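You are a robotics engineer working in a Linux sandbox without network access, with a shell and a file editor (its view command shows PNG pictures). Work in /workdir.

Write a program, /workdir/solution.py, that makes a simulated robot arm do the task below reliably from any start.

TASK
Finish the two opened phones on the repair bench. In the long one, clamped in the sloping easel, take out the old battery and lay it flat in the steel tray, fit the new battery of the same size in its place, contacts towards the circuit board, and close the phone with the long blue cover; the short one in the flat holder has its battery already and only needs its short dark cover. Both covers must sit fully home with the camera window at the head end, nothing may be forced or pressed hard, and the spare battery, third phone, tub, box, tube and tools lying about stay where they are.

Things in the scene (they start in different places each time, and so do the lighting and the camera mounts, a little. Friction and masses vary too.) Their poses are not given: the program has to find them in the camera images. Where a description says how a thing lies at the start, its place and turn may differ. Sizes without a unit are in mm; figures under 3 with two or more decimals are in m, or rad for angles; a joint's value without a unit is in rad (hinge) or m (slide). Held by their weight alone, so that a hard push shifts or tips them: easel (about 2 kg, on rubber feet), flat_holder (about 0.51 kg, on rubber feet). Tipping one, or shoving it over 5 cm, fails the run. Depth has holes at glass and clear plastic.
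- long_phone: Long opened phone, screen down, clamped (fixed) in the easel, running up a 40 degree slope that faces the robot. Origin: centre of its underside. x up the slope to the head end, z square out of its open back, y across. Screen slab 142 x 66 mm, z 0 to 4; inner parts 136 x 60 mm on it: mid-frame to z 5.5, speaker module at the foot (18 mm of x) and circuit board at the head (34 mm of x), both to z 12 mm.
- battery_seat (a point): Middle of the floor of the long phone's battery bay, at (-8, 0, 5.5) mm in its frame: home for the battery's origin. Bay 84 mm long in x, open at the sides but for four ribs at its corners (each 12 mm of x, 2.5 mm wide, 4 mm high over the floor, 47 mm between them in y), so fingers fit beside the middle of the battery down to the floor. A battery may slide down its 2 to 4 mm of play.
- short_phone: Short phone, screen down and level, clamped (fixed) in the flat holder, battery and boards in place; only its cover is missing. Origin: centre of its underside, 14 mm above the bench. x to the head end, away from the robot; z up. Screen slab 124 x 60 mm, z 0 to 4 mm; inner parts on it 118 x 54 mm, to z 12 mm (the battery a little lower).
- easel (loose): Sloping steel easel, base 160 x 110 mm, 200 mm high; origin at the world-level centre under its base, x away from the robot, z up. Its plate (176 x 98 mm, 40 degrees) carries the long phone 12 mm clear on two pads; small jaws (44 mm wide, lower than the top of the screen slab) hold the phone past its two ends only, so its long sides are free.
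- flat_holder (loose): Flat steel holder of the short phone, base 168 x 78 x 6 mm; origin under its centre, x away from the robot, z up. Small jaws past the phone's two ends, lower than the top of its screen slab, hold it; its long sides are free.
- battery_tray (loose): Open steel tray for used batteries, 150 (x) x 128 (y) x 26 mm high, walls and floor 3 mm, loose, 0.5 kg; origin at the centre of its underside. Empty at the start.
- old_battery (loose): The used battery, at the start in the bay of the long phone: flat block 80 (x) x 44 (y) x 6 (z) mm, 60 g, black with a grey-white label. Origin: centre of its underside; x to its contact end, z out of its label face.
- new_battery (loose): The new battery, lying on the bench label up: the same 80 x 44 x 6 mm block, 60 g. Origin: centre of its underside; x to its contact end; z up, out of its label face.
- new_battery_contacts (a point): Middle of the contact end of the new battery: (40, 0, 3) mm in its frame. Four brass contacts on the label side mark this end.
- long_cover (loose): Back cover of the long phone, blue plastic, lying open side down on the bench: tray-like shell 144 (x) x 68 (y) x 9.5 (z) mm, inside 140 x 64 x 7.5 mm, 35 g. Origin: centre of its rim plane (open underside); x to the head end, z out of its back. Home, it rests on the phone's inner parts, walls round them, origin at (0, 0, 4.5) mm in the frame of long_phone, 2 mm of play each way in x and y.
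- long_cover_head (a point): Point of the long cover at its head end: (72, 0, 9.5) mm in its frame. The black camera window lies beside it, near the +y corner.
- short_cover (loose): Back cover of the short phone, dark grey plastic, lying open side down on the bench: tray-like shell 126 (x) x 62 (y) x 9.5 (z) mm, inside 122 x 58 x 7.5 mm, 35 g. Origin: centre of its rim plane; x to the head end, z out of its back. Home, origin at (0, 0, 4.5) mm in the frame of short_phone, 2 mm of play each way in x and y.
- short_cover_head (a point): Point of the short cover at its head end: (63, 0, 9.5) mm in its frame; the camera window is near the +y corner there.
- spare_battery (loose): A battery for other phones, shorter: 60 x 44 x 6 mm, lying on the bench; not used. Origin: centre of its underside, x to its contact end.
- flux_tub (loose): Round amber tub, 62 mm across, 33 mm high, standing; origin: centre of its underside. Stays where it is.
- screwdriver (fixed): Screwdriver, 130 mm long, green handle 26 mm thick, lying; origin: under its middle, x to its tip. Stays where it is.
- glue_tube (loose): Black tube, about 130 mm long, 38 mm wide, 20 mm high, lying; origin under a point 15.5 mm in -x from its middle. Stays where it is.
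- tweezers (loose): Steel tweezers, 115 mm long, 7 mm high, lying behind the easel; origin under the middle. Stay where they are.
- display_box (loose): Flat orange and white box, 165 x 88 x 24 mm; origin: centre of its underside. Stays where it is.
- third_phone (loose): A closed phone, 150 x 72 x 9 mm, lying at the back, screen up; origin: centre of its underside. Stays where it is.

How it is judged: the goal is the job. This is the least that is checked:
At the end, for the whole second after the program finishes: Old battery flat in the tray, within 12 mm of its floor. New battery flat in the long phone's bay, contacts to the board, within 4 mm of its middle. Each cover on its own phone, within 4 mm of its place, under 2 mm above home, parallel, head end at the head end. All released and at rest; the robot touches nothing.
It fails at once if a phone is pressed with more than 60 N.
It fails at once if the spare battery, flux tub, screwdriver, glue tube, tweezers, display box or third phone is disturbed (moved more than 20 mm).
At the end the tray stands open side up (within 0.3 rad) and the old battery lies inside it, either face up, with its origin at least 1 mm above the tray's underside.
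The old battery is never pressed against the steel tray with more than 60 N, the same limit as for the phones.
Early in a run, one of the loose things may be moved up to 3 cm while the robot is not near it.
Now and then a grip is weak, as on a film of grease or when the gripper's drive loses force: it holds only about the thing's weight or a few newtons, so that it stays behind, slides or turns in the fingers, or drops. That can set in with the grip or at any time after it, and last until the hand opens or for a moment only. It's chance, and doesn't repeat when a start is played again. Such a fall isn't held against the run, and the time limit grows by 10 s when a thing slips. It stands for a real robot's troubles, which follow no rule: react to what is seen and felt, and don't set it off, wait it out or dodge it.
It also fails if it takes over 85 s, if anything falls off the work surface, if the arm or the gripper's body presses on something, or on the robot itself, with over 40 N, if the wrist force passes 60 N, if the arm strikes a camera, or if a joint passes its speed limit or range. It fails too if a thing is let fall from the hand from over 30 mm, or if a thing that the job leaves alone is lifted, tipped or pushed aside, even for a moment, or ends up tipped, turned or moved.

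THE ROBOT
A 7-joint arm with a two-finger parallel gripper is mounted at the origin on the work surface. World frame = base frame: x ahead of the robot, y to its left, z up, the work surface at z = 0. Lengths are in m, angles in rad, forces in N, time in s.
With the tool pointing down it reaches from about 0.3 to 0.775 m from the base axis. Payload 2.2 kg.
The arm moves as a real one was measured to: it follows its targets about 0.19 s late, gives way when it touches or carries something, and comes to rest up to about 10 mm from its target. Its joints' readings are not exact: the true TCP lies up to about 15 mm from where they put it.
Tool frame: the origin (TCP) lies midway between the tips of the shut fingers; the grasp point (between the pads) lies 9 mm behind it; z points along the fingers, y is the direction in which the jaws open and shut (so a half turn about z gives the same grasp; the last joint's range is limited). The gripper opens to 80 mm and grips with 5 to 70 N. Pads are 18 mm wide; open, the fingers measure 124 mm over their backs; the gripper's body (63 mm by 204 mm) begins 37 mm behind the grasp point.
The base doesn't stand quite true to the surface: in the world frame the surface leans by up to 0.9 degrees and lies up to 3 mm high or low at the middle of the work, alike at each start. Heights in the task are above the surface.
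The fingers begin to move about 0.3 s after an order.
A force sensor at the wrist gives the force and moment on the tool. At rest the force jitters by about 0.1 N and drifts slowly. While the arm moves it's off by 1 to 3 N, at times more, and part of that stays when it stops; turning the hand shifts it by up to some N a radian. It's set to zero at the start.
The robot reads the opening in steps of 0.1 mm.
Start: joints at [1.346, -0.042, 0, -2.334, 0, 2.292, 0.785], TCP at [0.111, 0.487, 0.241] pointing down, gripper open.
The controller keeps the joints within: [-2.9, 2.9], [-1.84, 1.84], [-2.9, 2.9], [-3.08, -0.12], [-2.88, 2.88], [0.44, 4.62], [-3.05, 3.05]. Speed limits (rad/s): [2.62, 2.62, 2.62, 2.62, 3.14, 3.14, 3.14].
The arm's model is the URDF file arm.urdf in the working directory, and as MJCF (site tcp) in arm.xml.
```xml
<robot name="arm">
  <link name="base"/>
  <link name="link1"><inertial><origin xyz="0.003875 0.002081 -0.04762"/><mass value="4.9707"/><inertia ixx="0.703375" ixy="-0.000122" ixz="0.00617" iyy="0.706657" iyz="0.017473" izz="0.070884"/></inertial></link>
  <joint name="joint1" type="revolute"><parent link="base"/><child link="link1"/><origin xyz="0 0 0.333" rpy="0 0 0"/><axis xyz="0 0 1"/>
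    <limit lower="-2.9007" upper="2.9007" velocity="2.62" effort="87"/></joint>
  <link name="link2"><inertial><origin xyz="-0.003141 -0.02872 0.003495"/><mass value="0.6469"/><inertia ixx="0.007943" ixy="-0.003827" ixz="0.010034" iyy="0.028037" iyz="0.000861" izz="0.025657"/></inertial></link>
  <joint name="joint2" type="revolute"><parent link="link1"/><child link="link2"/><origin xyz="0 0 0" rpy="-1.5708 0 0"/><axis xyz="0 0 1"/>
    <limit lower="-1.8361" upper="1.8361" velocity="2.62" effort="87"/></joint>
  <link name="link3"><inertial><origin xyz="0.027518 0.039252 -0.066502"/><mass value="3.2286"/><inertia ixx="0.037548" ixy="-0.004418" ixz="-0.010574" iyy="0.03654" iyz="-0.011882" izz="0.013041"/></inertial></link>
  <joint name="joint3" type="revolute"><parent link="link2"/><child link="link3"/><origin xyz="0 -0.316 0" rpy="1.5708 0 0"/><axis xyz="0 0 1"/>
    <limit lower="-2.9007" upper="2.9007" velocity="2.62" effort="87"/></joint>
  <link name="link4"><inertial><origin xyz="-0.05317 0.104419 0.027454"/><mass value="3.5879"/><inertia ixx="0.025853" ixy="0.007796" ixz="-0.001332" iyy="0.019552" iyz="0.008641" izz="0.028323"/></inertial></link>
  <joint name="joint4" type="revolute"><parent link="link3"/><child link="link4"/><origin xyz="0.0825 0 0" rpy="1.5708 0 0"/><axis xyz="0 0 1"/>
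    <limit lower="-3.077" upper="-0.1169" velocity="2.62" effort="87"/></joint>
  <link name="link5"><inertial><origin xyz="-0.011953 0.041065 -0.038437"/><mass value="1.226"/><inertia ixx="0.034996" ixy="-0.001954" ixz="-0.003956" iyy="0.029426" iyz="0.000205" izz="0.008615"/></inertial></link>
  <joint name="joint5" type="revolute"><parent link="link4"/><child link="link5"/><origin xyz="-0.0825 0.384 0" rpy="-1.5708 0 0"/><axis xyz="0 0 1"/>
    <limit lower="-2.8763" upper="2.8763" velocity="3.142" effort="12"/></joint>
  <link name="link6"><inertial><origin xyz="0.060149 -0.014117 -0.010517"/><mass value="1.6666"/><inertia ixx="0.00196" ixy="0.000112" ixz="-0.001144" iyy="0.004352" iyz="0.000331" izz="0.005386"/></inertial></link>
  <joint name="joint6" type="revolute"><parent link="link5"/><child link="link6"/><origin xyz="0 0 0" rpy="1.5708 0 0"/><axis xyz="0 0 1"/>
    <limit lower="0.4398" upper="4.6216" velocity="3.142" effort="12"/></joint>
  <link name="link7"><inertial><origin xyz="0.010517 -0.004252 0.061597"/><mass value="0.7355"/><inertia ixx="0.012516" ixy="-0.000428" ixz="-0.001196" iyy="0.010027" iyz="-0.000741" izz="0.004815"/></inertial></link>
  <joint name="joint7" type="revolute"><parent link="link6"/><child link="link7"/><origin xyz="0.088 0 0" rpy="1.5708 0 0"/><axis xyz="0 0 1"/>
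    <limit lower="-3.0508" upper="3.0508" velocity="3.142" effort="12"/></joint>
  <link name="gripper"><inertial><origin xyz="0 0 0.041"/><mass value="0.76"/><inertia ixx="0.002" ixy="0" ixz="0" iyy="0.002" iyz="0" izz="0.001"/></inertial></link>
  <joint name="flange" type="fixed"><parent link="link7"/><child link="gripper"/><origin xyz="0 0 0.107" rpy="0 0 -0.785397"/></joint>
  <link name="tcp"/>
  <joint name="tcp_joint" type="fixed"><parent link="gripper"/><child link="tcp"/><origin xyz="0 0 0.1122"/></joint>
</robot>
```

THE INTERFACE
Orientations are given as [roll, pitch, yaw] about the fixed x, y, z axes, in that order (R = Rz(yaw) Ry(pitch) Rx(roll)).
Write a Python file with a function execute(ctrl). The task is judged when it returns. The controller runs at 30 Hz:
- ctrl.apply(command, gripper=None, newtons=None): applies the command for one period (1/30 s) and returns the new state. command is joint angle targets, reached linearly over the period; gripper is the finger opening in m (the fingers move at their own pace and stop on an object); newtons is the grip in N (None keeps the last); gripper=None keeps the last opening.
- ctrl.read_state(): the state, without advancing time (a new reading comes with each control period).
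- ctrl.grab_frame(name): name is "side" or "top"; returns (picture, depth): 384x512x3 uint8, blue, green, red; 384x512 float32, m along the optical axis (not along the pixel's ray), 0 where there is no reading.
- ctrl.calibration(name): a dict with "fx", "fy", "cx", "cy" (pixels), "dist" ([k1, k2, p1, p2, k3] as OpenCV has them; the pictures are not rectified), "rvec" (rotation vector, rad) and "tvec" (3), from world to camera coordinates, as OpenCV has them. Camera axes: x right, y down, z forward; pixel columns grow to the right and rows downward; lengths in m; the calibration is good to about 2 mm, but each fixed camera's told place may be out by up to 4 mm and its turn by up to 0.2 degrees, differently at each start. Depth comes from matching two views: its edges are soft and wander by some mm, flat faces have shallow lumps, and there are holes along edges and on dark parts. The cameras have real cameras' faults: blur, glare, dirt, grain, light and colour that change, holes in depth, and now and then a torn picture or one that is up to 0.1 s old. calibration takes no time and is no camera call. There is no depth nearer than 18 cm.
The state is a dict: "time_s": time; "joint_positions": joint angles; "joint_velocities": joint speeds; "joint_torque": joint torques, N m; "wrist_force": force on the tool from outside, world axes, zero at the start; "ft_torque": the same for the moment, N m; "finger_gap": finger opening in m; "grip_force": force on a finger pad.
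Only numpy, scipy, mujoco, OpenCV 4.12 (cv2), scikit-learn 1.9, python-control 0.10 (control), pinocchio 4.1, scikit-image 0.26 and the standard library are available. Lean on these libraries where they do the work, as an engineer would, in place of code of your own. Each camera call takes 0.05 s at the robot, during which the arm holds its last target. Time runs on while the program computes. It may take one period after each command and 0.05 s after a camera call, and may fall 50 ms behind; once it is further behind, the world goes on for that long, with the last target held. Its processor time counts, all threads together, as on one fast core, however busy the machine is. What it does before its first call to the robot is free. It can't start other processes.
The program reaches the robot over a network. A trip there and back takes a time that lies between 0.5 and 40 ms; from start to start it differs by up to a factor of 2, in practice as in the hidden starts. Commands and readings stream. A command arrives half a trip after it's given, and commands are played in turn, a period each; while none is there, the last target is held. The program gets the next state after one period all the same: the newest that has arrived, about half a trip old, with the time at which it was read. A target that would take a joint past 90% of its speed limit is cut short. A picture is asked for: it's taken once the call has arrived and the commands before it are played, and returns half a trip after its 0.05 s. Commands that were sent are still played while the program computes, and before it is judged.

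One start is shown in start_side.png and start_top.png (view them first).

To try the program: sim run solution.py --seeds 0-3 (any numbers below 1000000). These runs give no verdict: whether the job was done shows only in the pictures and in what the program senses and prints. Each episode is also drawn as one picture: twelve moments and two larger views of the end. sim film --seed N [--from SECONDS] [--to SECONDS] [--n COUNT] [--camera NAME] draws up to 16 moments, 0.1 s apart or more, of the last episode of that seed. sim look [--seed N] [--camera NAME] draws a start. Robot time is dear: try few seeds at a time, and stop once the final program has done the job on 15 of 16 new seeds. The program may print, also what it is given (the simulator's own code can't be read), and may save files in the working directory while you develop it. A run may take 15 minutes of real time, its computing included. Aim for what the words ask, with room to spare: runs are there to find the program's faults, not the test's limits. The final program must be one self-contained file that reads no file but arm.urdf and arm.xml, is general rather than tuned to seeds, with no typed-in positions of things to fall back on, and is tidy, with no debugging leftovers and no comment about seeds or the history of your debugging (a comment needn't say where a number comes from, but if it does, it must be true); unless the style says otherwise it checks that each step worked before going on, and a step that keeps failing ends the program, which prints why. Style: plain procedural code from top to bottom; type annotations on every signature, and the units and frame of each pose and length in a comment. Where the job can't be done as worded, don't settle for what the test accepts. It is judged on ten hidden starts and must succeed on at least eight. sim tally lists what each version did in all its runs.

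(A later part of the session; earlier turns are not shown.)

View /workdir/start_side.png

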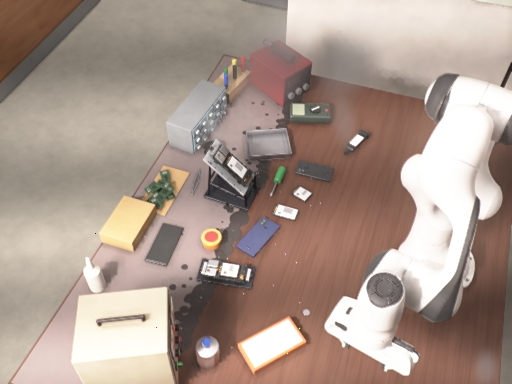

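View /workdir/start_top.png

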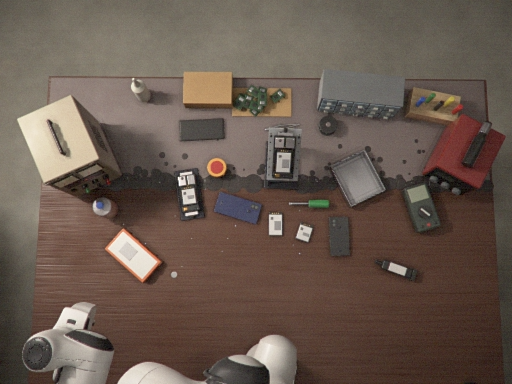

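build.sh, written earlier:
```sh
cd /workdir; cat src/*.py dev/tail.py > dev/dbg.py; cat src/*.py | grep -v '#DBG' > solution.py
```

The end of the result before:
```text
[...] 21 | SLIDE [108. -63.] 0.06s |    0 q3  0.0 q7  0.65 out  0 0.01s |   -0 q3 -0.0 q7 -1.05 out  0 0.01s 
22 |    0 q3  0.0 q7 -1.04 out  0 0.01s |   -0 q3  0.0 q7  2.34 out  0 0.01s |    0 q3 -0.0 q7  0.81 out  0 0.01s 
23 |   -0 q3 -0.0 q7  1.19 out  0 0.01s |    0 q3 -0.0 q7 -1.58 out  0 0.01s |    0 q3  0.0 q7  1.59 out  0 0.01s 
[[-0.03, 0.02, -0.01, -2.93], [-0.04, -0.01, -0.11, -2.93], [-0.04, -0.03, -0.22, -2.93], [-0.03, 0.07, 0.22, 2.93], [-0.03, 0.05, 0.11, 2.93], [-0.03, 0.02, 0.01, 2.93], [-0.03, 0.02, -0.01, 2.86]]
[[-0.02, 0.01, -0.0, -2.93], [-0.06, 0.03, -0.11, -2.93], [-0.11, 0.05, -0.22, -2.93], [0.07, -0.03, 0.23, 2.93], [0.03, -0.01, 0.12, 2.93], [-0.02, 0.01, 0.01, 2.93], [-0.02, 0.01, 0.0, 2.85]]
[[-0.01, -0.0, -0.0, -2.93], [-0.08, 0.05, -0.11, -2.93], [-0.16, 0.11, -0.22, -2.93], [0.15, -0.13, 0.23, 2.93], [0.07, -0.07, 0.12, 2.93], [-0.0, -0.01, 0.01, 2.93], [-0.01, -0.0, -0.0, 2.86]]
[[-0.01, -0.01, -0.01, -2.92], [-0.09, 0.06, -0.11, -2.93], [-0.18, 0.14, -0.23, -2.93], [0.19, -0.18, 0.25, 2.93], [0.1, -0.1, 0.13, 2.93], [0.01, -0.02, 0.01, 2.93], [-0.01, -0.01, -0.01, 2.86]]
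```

```bash
cd /workdir; sh dev/build.sh; sim run dev/dbg.py --seeds 3-4
```

```text
seed 3: stopped at 78.20 s: the program stopped with an error, or used up its computing time (78.2 s, 2.22 s of it while the program computed)
  peaks (forces smoothed over 0.04 s; joint_speed as a share of its limit): {'wrist_N': 8.82, 'joint_speed': 0.67}
  printed:
    Traceback (most recent call last):
      File "/workdir/dev/dbg.py", line 1418, in execute
        pickle.dump((r.log,{n:ctrl.calibration(n) for n in('top','side')},[(t,n,[(vars(v.camera)|{'rays':0},v.image,v.depth,v.nearest) for v in vs],*x) for t,n,vs,*x in _fits]),open('/workdir/data/run_%08.5f.pkl'%k,'wb'))
        ~~~~~~~~~~~^^^^^^^^^^^^^^^^^^^^^^^^^^^^^^^^^^^^^^^^^^^^^^^^^^^^^^^^^^^^^^^^^^^^^^^^^^^^^^^^^^^^^^^^^^^^^^^^^^^^^^^^^^^^^^^^^^^^^^^^^^^^^^^^^^^^^^^^^^^^^^^^^^^^^^^^^^^^^^^^^^^^^^^^^^^^^^^^^^^^^^^^^^^^^^^^^^^^^^^^^^
    OSError: [Errno 27] File too large
      travel 46 0.027 0.0
      touch old battery 0.0023879695250767345 [ 0. -0. -0.  0.  0.  0.] 4.9583
      grip 0.043428999999999995 39.99975621700287 [ 0.1  0.1 -0.2] [-0.0011 -0.0001  0.0009  0.      0.002   0.001 ] 5.5583
      inspect 1.0 [-0.2 -0.1  0.1 -0.3 -3.4  0.5] 6.4667
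         then 1.0 [-0.3 -0.1  0.  -0.  -0.   0.1]
      travel 39 0.009 6.4667
      lay -0.0005329649260025864 9.1667
      travel 36 0.02 10.1667
    12.0 s: the old battery is in its place
      travel 35 0.035 11.9833
      touch new battery -0.001114797613591864 [-0.004  0.     0.     0.    -0.    -0.   ] 14.5417
      grip 0.043428999999999995 39.995752573013306 [-0.4 -0.  -0.3] [-0.0003 -0.0003 -0.0001 -0.0004  0.0011  0.0001] 15.175
      way out [1.46957616e-18 2.40000000e-02 0.00000000e+00]
      travel 31 0.003 16.2417
      inspect 1.0 [-0.8  0.   0.1 -0.8 -3.6 -0.8] 17.8917
         then 1.0 [-0.9 -0.   0.  -0.  -0.  -0.3]
      wall 0 [0.  3.  1.7] [-2.6  3.   1.9] [ 2.1 -0.1 -0.2] 19.7583
      wall 1 [0.  1.2 1.7] [-0.3 -0.9  1.6] [-0.3  2.1 -0. ] 20.725
      level False [ 0.   0.7  2.5  5.4 -6.4 -0.5] [ 0.1 -0.3  0.3]
      down True [ 0.6  1.2  0.6  0.1 -1.  -0.2] [-1.5 -0.2  7.2] 22.2917
      travel 31 0.049 23.2917
      on phone new battery 1.0 [ -1.7   1.3   0.1  -5.4 -21.8   2.8]
    24.9 s: the new battery is in its place
      travel 34 0.042 24.9333
      touch long cover 0.000305294119731912 [-0.  0.  0. -0. -0.  0.] 27.375
      grip 0.067541 40.00009551644325 [-0.1 -0.3 -0.1] [ 0.0001 -0.0001  0.0004  0.0002  0.0005  0.0021] 27.975
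      travel 39 0.003 28.475
      inspect 0.87 [  2.1  -0.1  -0.5   0.8 -23.6  -2.7] 30.3917
         then 0.83 [ 2.4 -0.3 -0.   0.  -0.  -0.7]
      wall 0 [-0.7  3.   4.3] [-3.3  3.   5.1] [ 2.2 -0.1 -0.5] 32.325
      wall 1 [-0.7 -0.4  4.3] [-1.5 -3.   3.6] [-0.1  2.3 -0.3] 33.4583
      level False [-0.7 -1.2  3.1 -8.3  4.5  1.1] [-0.1 -0.4  0.2]
      down True [-0.3 -0.4  1.1 -0.1 -0.3  0.3] [-0.7 -0.   6.1] 34.9583
      travel 31 0.049 35.9583
      on phone long cover 0.8 [-2.  -0.8 -1.  -6.3 26.2 -2.7]
    37.6 s: the long cover is in its place
      travel 31 0.062 37.6
      touch short cover -0.0006342579641586909 [ 0.028 -0.     0.    -0.     0.    -0.   ] 39.9667
      grip 0.061649999999999996 39.99982371926308 [ 0.  -0.2  0. ] [-0.0001 -0.      0.0001 -0.0003  0.0006  0.0003] 40.6
      travel 31 0.062 41.1
      inspect 0.34 [-12.6  -0.2  -0.   -0.1 -41.7  -5.7] 42.75
    the short cover is not seen where it should be in the hand
    42.75
      travel 31 0.065 42.75
      lay -0.00046367613888507043 45.1
      travel 31 0.046 46.1333
      on phone short cover 0.52 [  0.5   7.   -1.2   0.3 -35.  -26.4]
      on phone short cover 0.63 [  2.    7.8  -0.9  -1.8 -71.3 -53.2]
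      travel 30 0.052 47.7833
      touch short cover -0.0005101796046081161 [ 0.  0.  0.  0.  0. -0.] 50.125
      grip 0.061649999999999996 39.99998688697815 [-0.3  0.   0.1] [-0.      0.0001 -0.0002 -0.0005  0.     -0.0009] 50.7583
      travel 30 1.0 51.2583
      inspect 0.47 [ 33.1  -1.5   0.6   0.6 -17.2   2.2] 52.8667
         then 0.45 [32.5 -1.5  0.   0.  -0.   1.2]
    the short cover is not seen where it should be in the hand
    52.8667
      travel 30 1.0 52.8667
      lay -0.0010151702495959046 55.25
      travel 30 0.046 56.2833
      on phone short cover 0.52 [  0.5   6.9  -1.3   0.3 -33.  -26.1]
      on phone short cover 0.61 [  1.6   7.9  -0.2  19.2 -76.6 -49.3]
      travel 30 0.042 57.9
      touch short cover -0.0003521446542141087 [-0. -0.  0. -0.  0. -0.] 60.2
      grip 0.061649999999999996 39.99998688697815 [-0.  -0.   0.2] [-0.      0.      0.     -0.0004  0.     -0.0009] 60.8333
      travel 30 1.0 61.3333
      inspect 0.49 [ 33.1  -1.2   0.4   0.7 -18.3   1. ] 62.9417
         then 0.47 [32.5 -1.2  0.   0.  -0.   0.6]
    the short cover is not seen where it should be in the hand
    62.9417
      travel 30 1.0 62.9417
      lay -0.0007890426464286572 65.2583
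      travel 30 0.046 66.2917
      on phone short cover 0.52 [  0.5   6.9  -1.2   0.5 -34.8 -27.1]
      on phone short cover 0.62 [  2.1   7.7  -1.    2.3 -69.  -60.4]
      travel 30 0.042 67.9083
      touch short cover -0.0003284994831774753 [ 0.  0.  0. -0.  0. -0.] 70.2167
      grip 0.061649999999999996 39.99996364116669 [-0.1  0.2  0. ] [-0.      0.      0.0001 -0.0005  0.     -0.0008] 70.85
      travel 30 1.0 71.35
      inspect 0.46 [32.7 -1.3  0.5  0.7 -6.4  1.8] 72.9667
         then 0.44 [32.4 -1.4  0.   0.  -0.   1.1]
    the short cover is not seen where it should be in the hand
    72.9667
      travel 30 1.0 72.9667
      lay -0.0007798001047890256 75.2917
      travel 30 0.046 76.325
      on phone short cover 0.55 [  0.5   7.1  -1.3  -0.2 -34.5 -26.3]
      on phone short cover 0.63 [  2.2   7.7  -0.9   0.9 -71.5 -54.3]
    stopped: the short cover is still not in its place after 4 tries
    log 00.37184
seed 4: stopped at 53.73 s: the program stopped with an error, or used up its computing time (53.73 s, 1.81 s of it while the program computed)
  peaks (forces smoothed over 0.04 s; joint_speed as a share of its limit): {'wrist_N': 13.16, 'joint_speed': 0.67}
  printed:
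    Traceback (most recent call last):
      File "/workdir/dev/dbg.py", line 1418, in execute
        pickle.dump((r.log,{n:ctrl.calibration(n) for n in('top','side')},[(t,n,[(vars(v.camera)|{'rays':0},v.image,v.depth,v.nearest) for v in vs],*x) for t,n,vs,*x in _fits]),open('/workdir/data/run_%08.5f.pkl'%k,'wb'))
        ~~~~~~~~~~~^^^^^^^^^^^^^^^^^^^^^^^^^^^^^^^^^^^^^^^^^^^^^^^^^^^^^^^^^^^^^^^^^^^^^^^^^^^^^^^^^^^^^^^^^^^^^^^^^^^^^^^^^^^^^^^^^^^^^^^^^^^^^^^^^^^^^^^^^^^^^^^^^^^^^^^^^^^^^^^^^^^^^^^^^^^^^^^^^^^^^^^^^^^^^^^^^^^^^^^^^^
    OSError: [Errno 27] File too large
      travel 44 0.038 0.0
      touch old battery 0.001492738191133864 [ 0.  0.  0. -0. -0.  0.] 5.0333
      grip 0.043428999999999995 39.98861789703369 [ 0.3 -0.2 -0.1] [-0.0006 -0.0002  0.0007  0.0005  0.0005 -0.002 ] 5.6333
      inspect 1.0 [ -1.    1.4   0.3  -0.1 -19.6   1. ] 6.6
         then 0.98 [-1.3  1.4  0.   0.  -0.   0.2]
      travel 48 0.003 6.6
      lay -0.0015174237754045534 9.7
      travel 37 0.019 10.7
    12.6 s: the old battery is in its place
      travel 32 0.045 12.6
      slide [0.025 0.    0.   ] -0.0010785728643987681 15.2333
      slid [-0.69695831 -0.06601839  3.51778204] 16.1333
    the new battery had to be slid clear of its neighbours
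    16.6333
      travel 33 0.041 16.6333
      on phone new battery 0.31 [ 1.4  2.4 -0.4  0.4  6.9 -2.5]
      on phone new battery 0.44 [-31.9  -6.5  -0.1   4.8 -24.3 -23.3]
      travel 50 0.048 18.4
      touch new battery -0.0011222739450514204 [-0.  0.  0. -0.  0. -0.] 21.4167
      grip 0.043428999999999995 40.0130278401642 [0.1 0.4 0.2] [ 0.      0.0002 -0.0002  0.0009 -0.001   0.0004] 22.05
      travel 58 0.003 22.55
      inspect 1.0 [ 1.5 -0.9 -0.  -0.2 -6.4 -0.1] 25.1583
         then 1.0 [ 1.4 -0.9  0.  -0.  -0.  -0.1]
      wall 0 [-1.   3.   1.7] [-3.6  3.1  1.9] [2.1 0.1 0. ] 27.125
      wall 1 [-1.   0.8  1.7] [-1.1 -1.3  1.2] [-0.4  2.  -0. ] 28.0917
      level False [-1.   0.3  2.8  5.5 -6.3  1.1] [-0.2 -0.1  0.3]
      down True [-0.7  0.4  0.5 -0.8  0.6  0.6] [-1.1 -0.7  6.2] 29.625
      travel 34 0.046 30.6583
      on phone new battery 0.96 [ -1.8   1.1   0.2  -4.7 -20.5   0.7]
    32.5 s: the new battery is in its place
      travel 66 0.04 32.4583
      touch long cover -0.00037371389248476433 [ 0.007 -0.     0.     0.     0.     0.   ] 35.9583
      grip 0.067678 39.999998956918716 [0.  0.3 0.1] [ 0.0001 -0.0003  0.0001 -0.0004 -0.0012  0.003 ] 36.5583
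      travel 85 0.014 37.0583
      inspect 0.69 [  1.7  -0.2  -1.2   0.5  18.7 -13.7] 40.5583
         then 0.68 [ 2.  -0.6 -0.   0.   0.  -8.2]
      wall 0 [-0.5  3.   4.3] [-3.1  3.2  4.8] [ 2.1  0.2 -0. ] 42.425
      wall 1 [-0.5 -0.   4.3] [-0.5 -2.6  4.1] [-0.1  2.1  0. ] 43.4583
      level False [ -0.1  -0.9   2.4 -10.2   3.5  -0.3] [-0.1 -0.2  0.2]
      down True [-0.6  0.   0.7  1.5  1.2 -1.6] [-0.9 -0.7  6.9] 44.8583
      travel 34 0.048 45.8583
      on phone long cover 0.86 [-2.2  1.  -0.3  5.9 23.2 -4.4]
    47.7 s: the long cover is in its place
      travel 35 0.027 47.6583
      touch short cover -0.00024371049051287596 [0.021 0.    0.    0.    0.    0.   ] 50.15
      grip 0.061649999999999996 39.99997414648533 [-0.1 -0.1 -0.1] [-0.0001 -0.0001  0.0001 -0.0004  0.0002 -0.0018] 50.7833
      travel 45 0.007 51.2833
      inspect 0.73 [ -0.7  -1.1   0.5   0.7 -14.   -3.5] 53.45
         then 0.75 [-1.9 -1.3  0.   0.  -0.  -0.7]
      travel 58 -0.118 53.45
    stopped: there is no clear way for the hand
    log 00.33822
seed 3 drawn, picture: /workdir/pics/film_37_3.png
seed 4 drawn, picture: /workdir/pics/film_37_4.png
2 run
```

```bash
cd /workdir; wc -l src/*; ls -la data/run*; ulimit -f; sim film --seed 3 --from 42.4 --to 52.7 --n 2 --camera top; cd dev; cat > t13.py <<'E'
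from t9 import *
R=recs(); arm,sc=start(R[5]); H=S.obstacles(sc); v=cv2.applyColorMap(np.clip(H/.2*255,0,255).astype(np.uint8),cv2.COLORMAP_TURBO); v[H<0]=0
v=cv2.resize(v,None,fx=4,fy=4,interpolation=0)
for p in S.transform(S.home_of(sc,S.DARK_COVER)@S.shift(.021),S.hand_points(.062)): cv2.circle(v,tuple(((p[:2]-S.MAP_ORIGIN)/S.CELL*4+2).astype(int)[::-1].tolist()),1,(255,255,255),-1)
cv2.imwrite('/tmp/a.png',v[::-1,::-1])
E
python t13.py
```

View /tmp/a.png

View /workdir/pics/film_37_4.png

```text
   79 src/a_head.py
  115 src/b_shapes.py
  284 src/c_vision.py
  219 src/d_arm.py
  170 src/e_scene.py
  161 src/f_plan.py
  261 src/g_hand.py
  107 src/z_main.py
 1396 total
-rw-r--r-- 1 agent agent 67108864 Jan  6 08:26 data/run_00.33822.pkl
-rw-r--r-- 1 agent agent 67108864 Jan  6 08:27 data/run_00.37184.pkl
unlimited
picture: /workdir/pics/part_1_3.png
```

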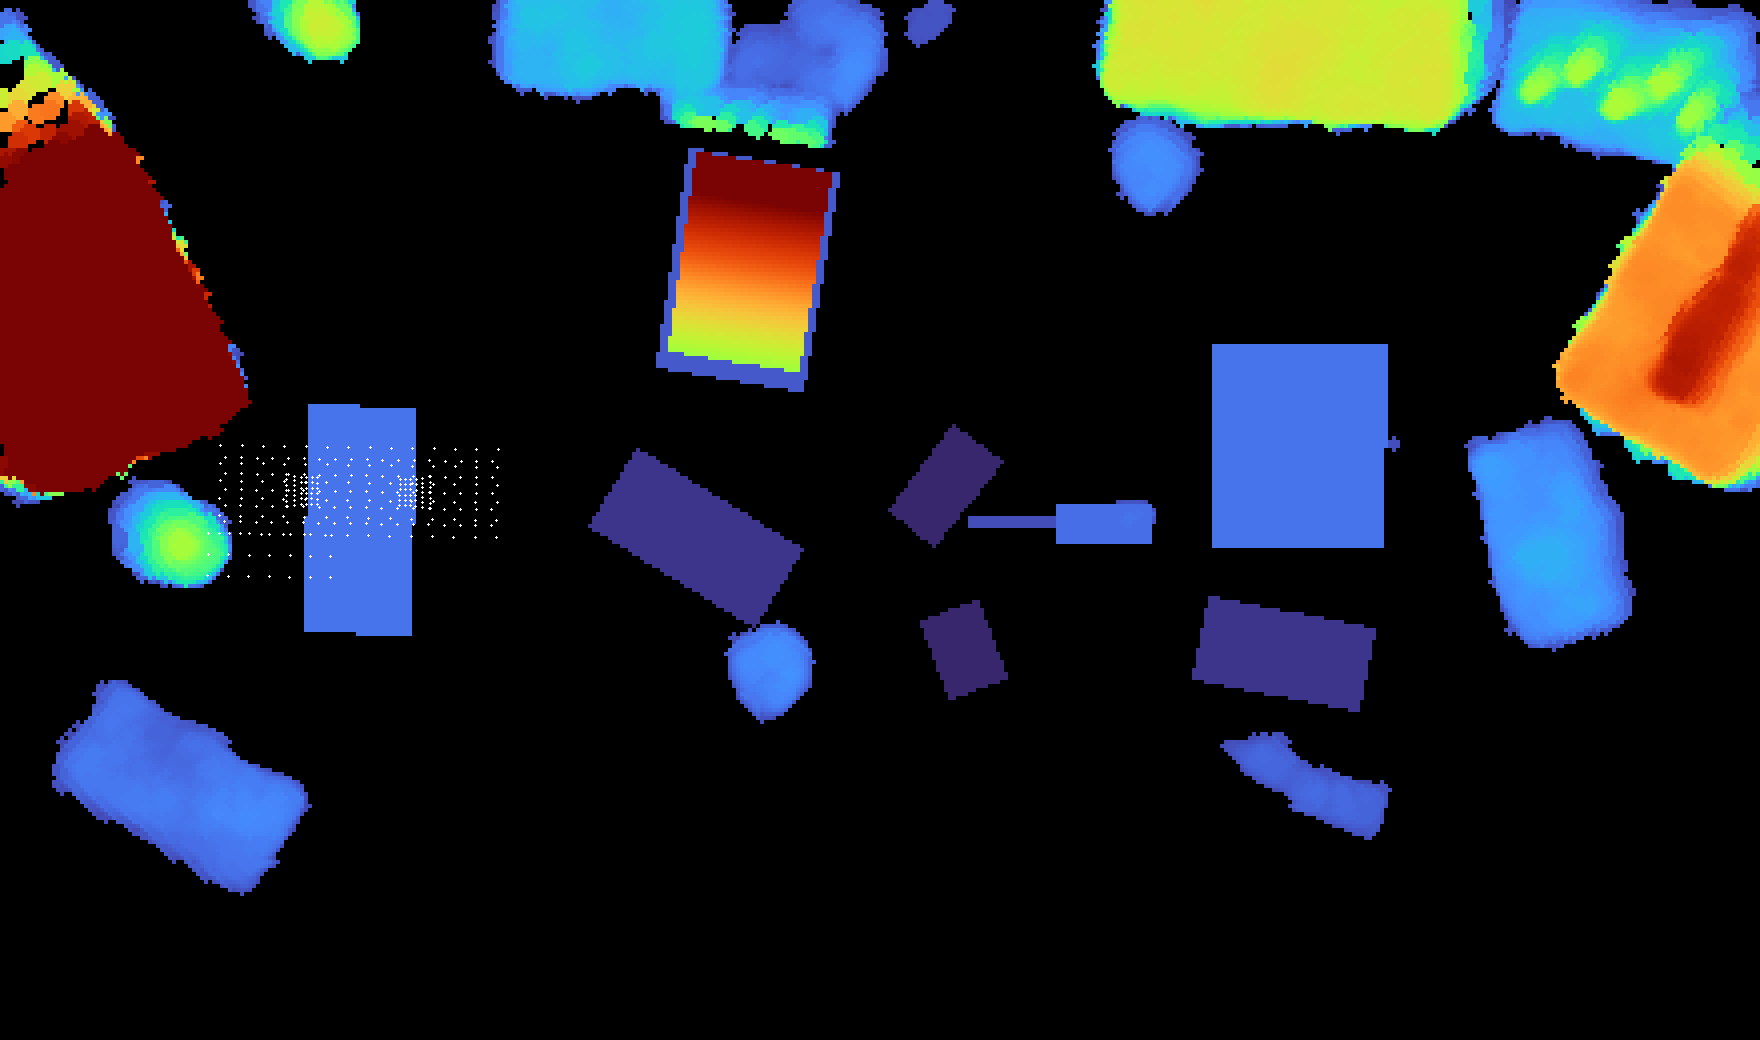

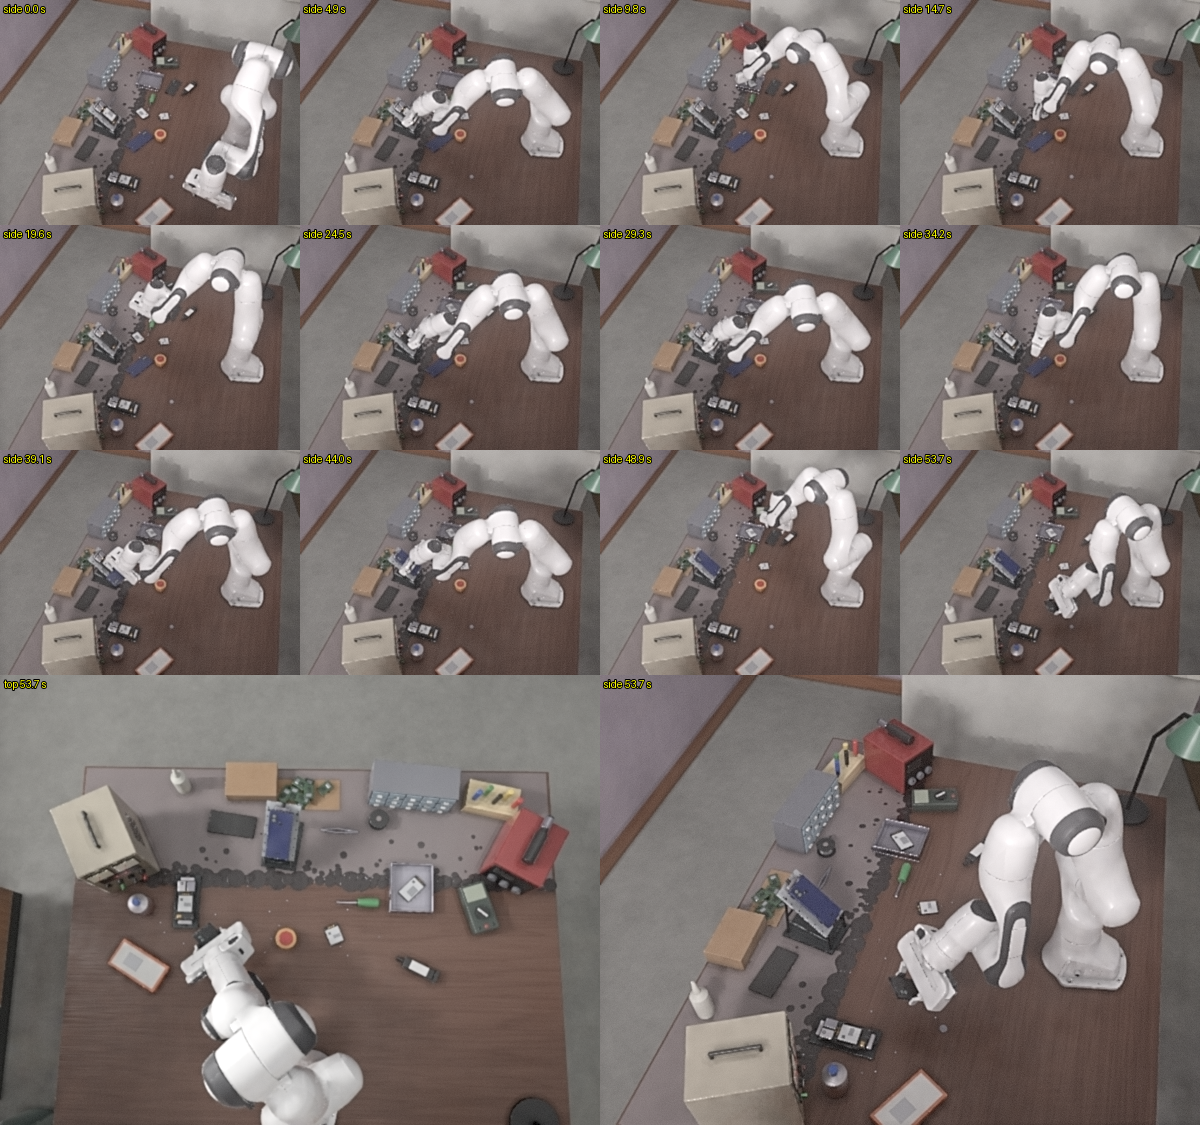

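```bash
cd /workdir; rm data/run_*; cat > dev/t14.py <<'E'
from t6 import *
log,shots,cal=pickle.load(open('/workdir/data/exp1.pkl','rb'))
D=list(load()); pics=[]
def show(v,T):
    c=T[:3,3]+T[:3,2]*.08; r=48;k=5
    I=draw(v,[],c,r,k); u,w=S.project(v.camera,c)[0].astype(int)
    for box,col in ((((-31,31),(-102,102),(46,112)),(0,255,0)),(((-65,-33),(20,112),(58,110)),(0,0,255))):
        P=np.array([[x,y,z] for x in box[0] for y in box[1] for z in box[2]])*1e-3; p=np.rint((S.project(v.camera,S.transform(T,P))[0]-[u,w]+r+.5)*k).astype(int)
        for i in range(8):
            for b in(1,2,4):
                if not i&b: cv2.line(I,p[i].tolist(),p[i+b].tolist(),col,1)
    return I
arm,shots2,_,_=D[0]
for q,g,vs in shots2: pics.append(show(vs[1],S.kinematics(arm,q)[0]))
pics.append(show(shots2[0][2][0],S.kinematics(arm,shots2[0][0])[0]))
d=recs()[0]; c=Fake(d); 
for n in('top','side'): pics.append(show(S.take_view(c,S.open_camera(c,n),4),S.kinematics(arm,d['s']['joint_positions'])[0]))
pics+=[show(shots2[i][2][0],S.kinematics(arm,shots2[i][0])[0]) for i in(1,6)]
cv2.imwrite('/tmp/a.png',np.vstack([np.hstack(pics[i:i+4]) for i in range(0,12,4)]))
E
cd dev; python t14.py
```

View /tmp/a.png

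View /workdir/pics/part_1_3.png

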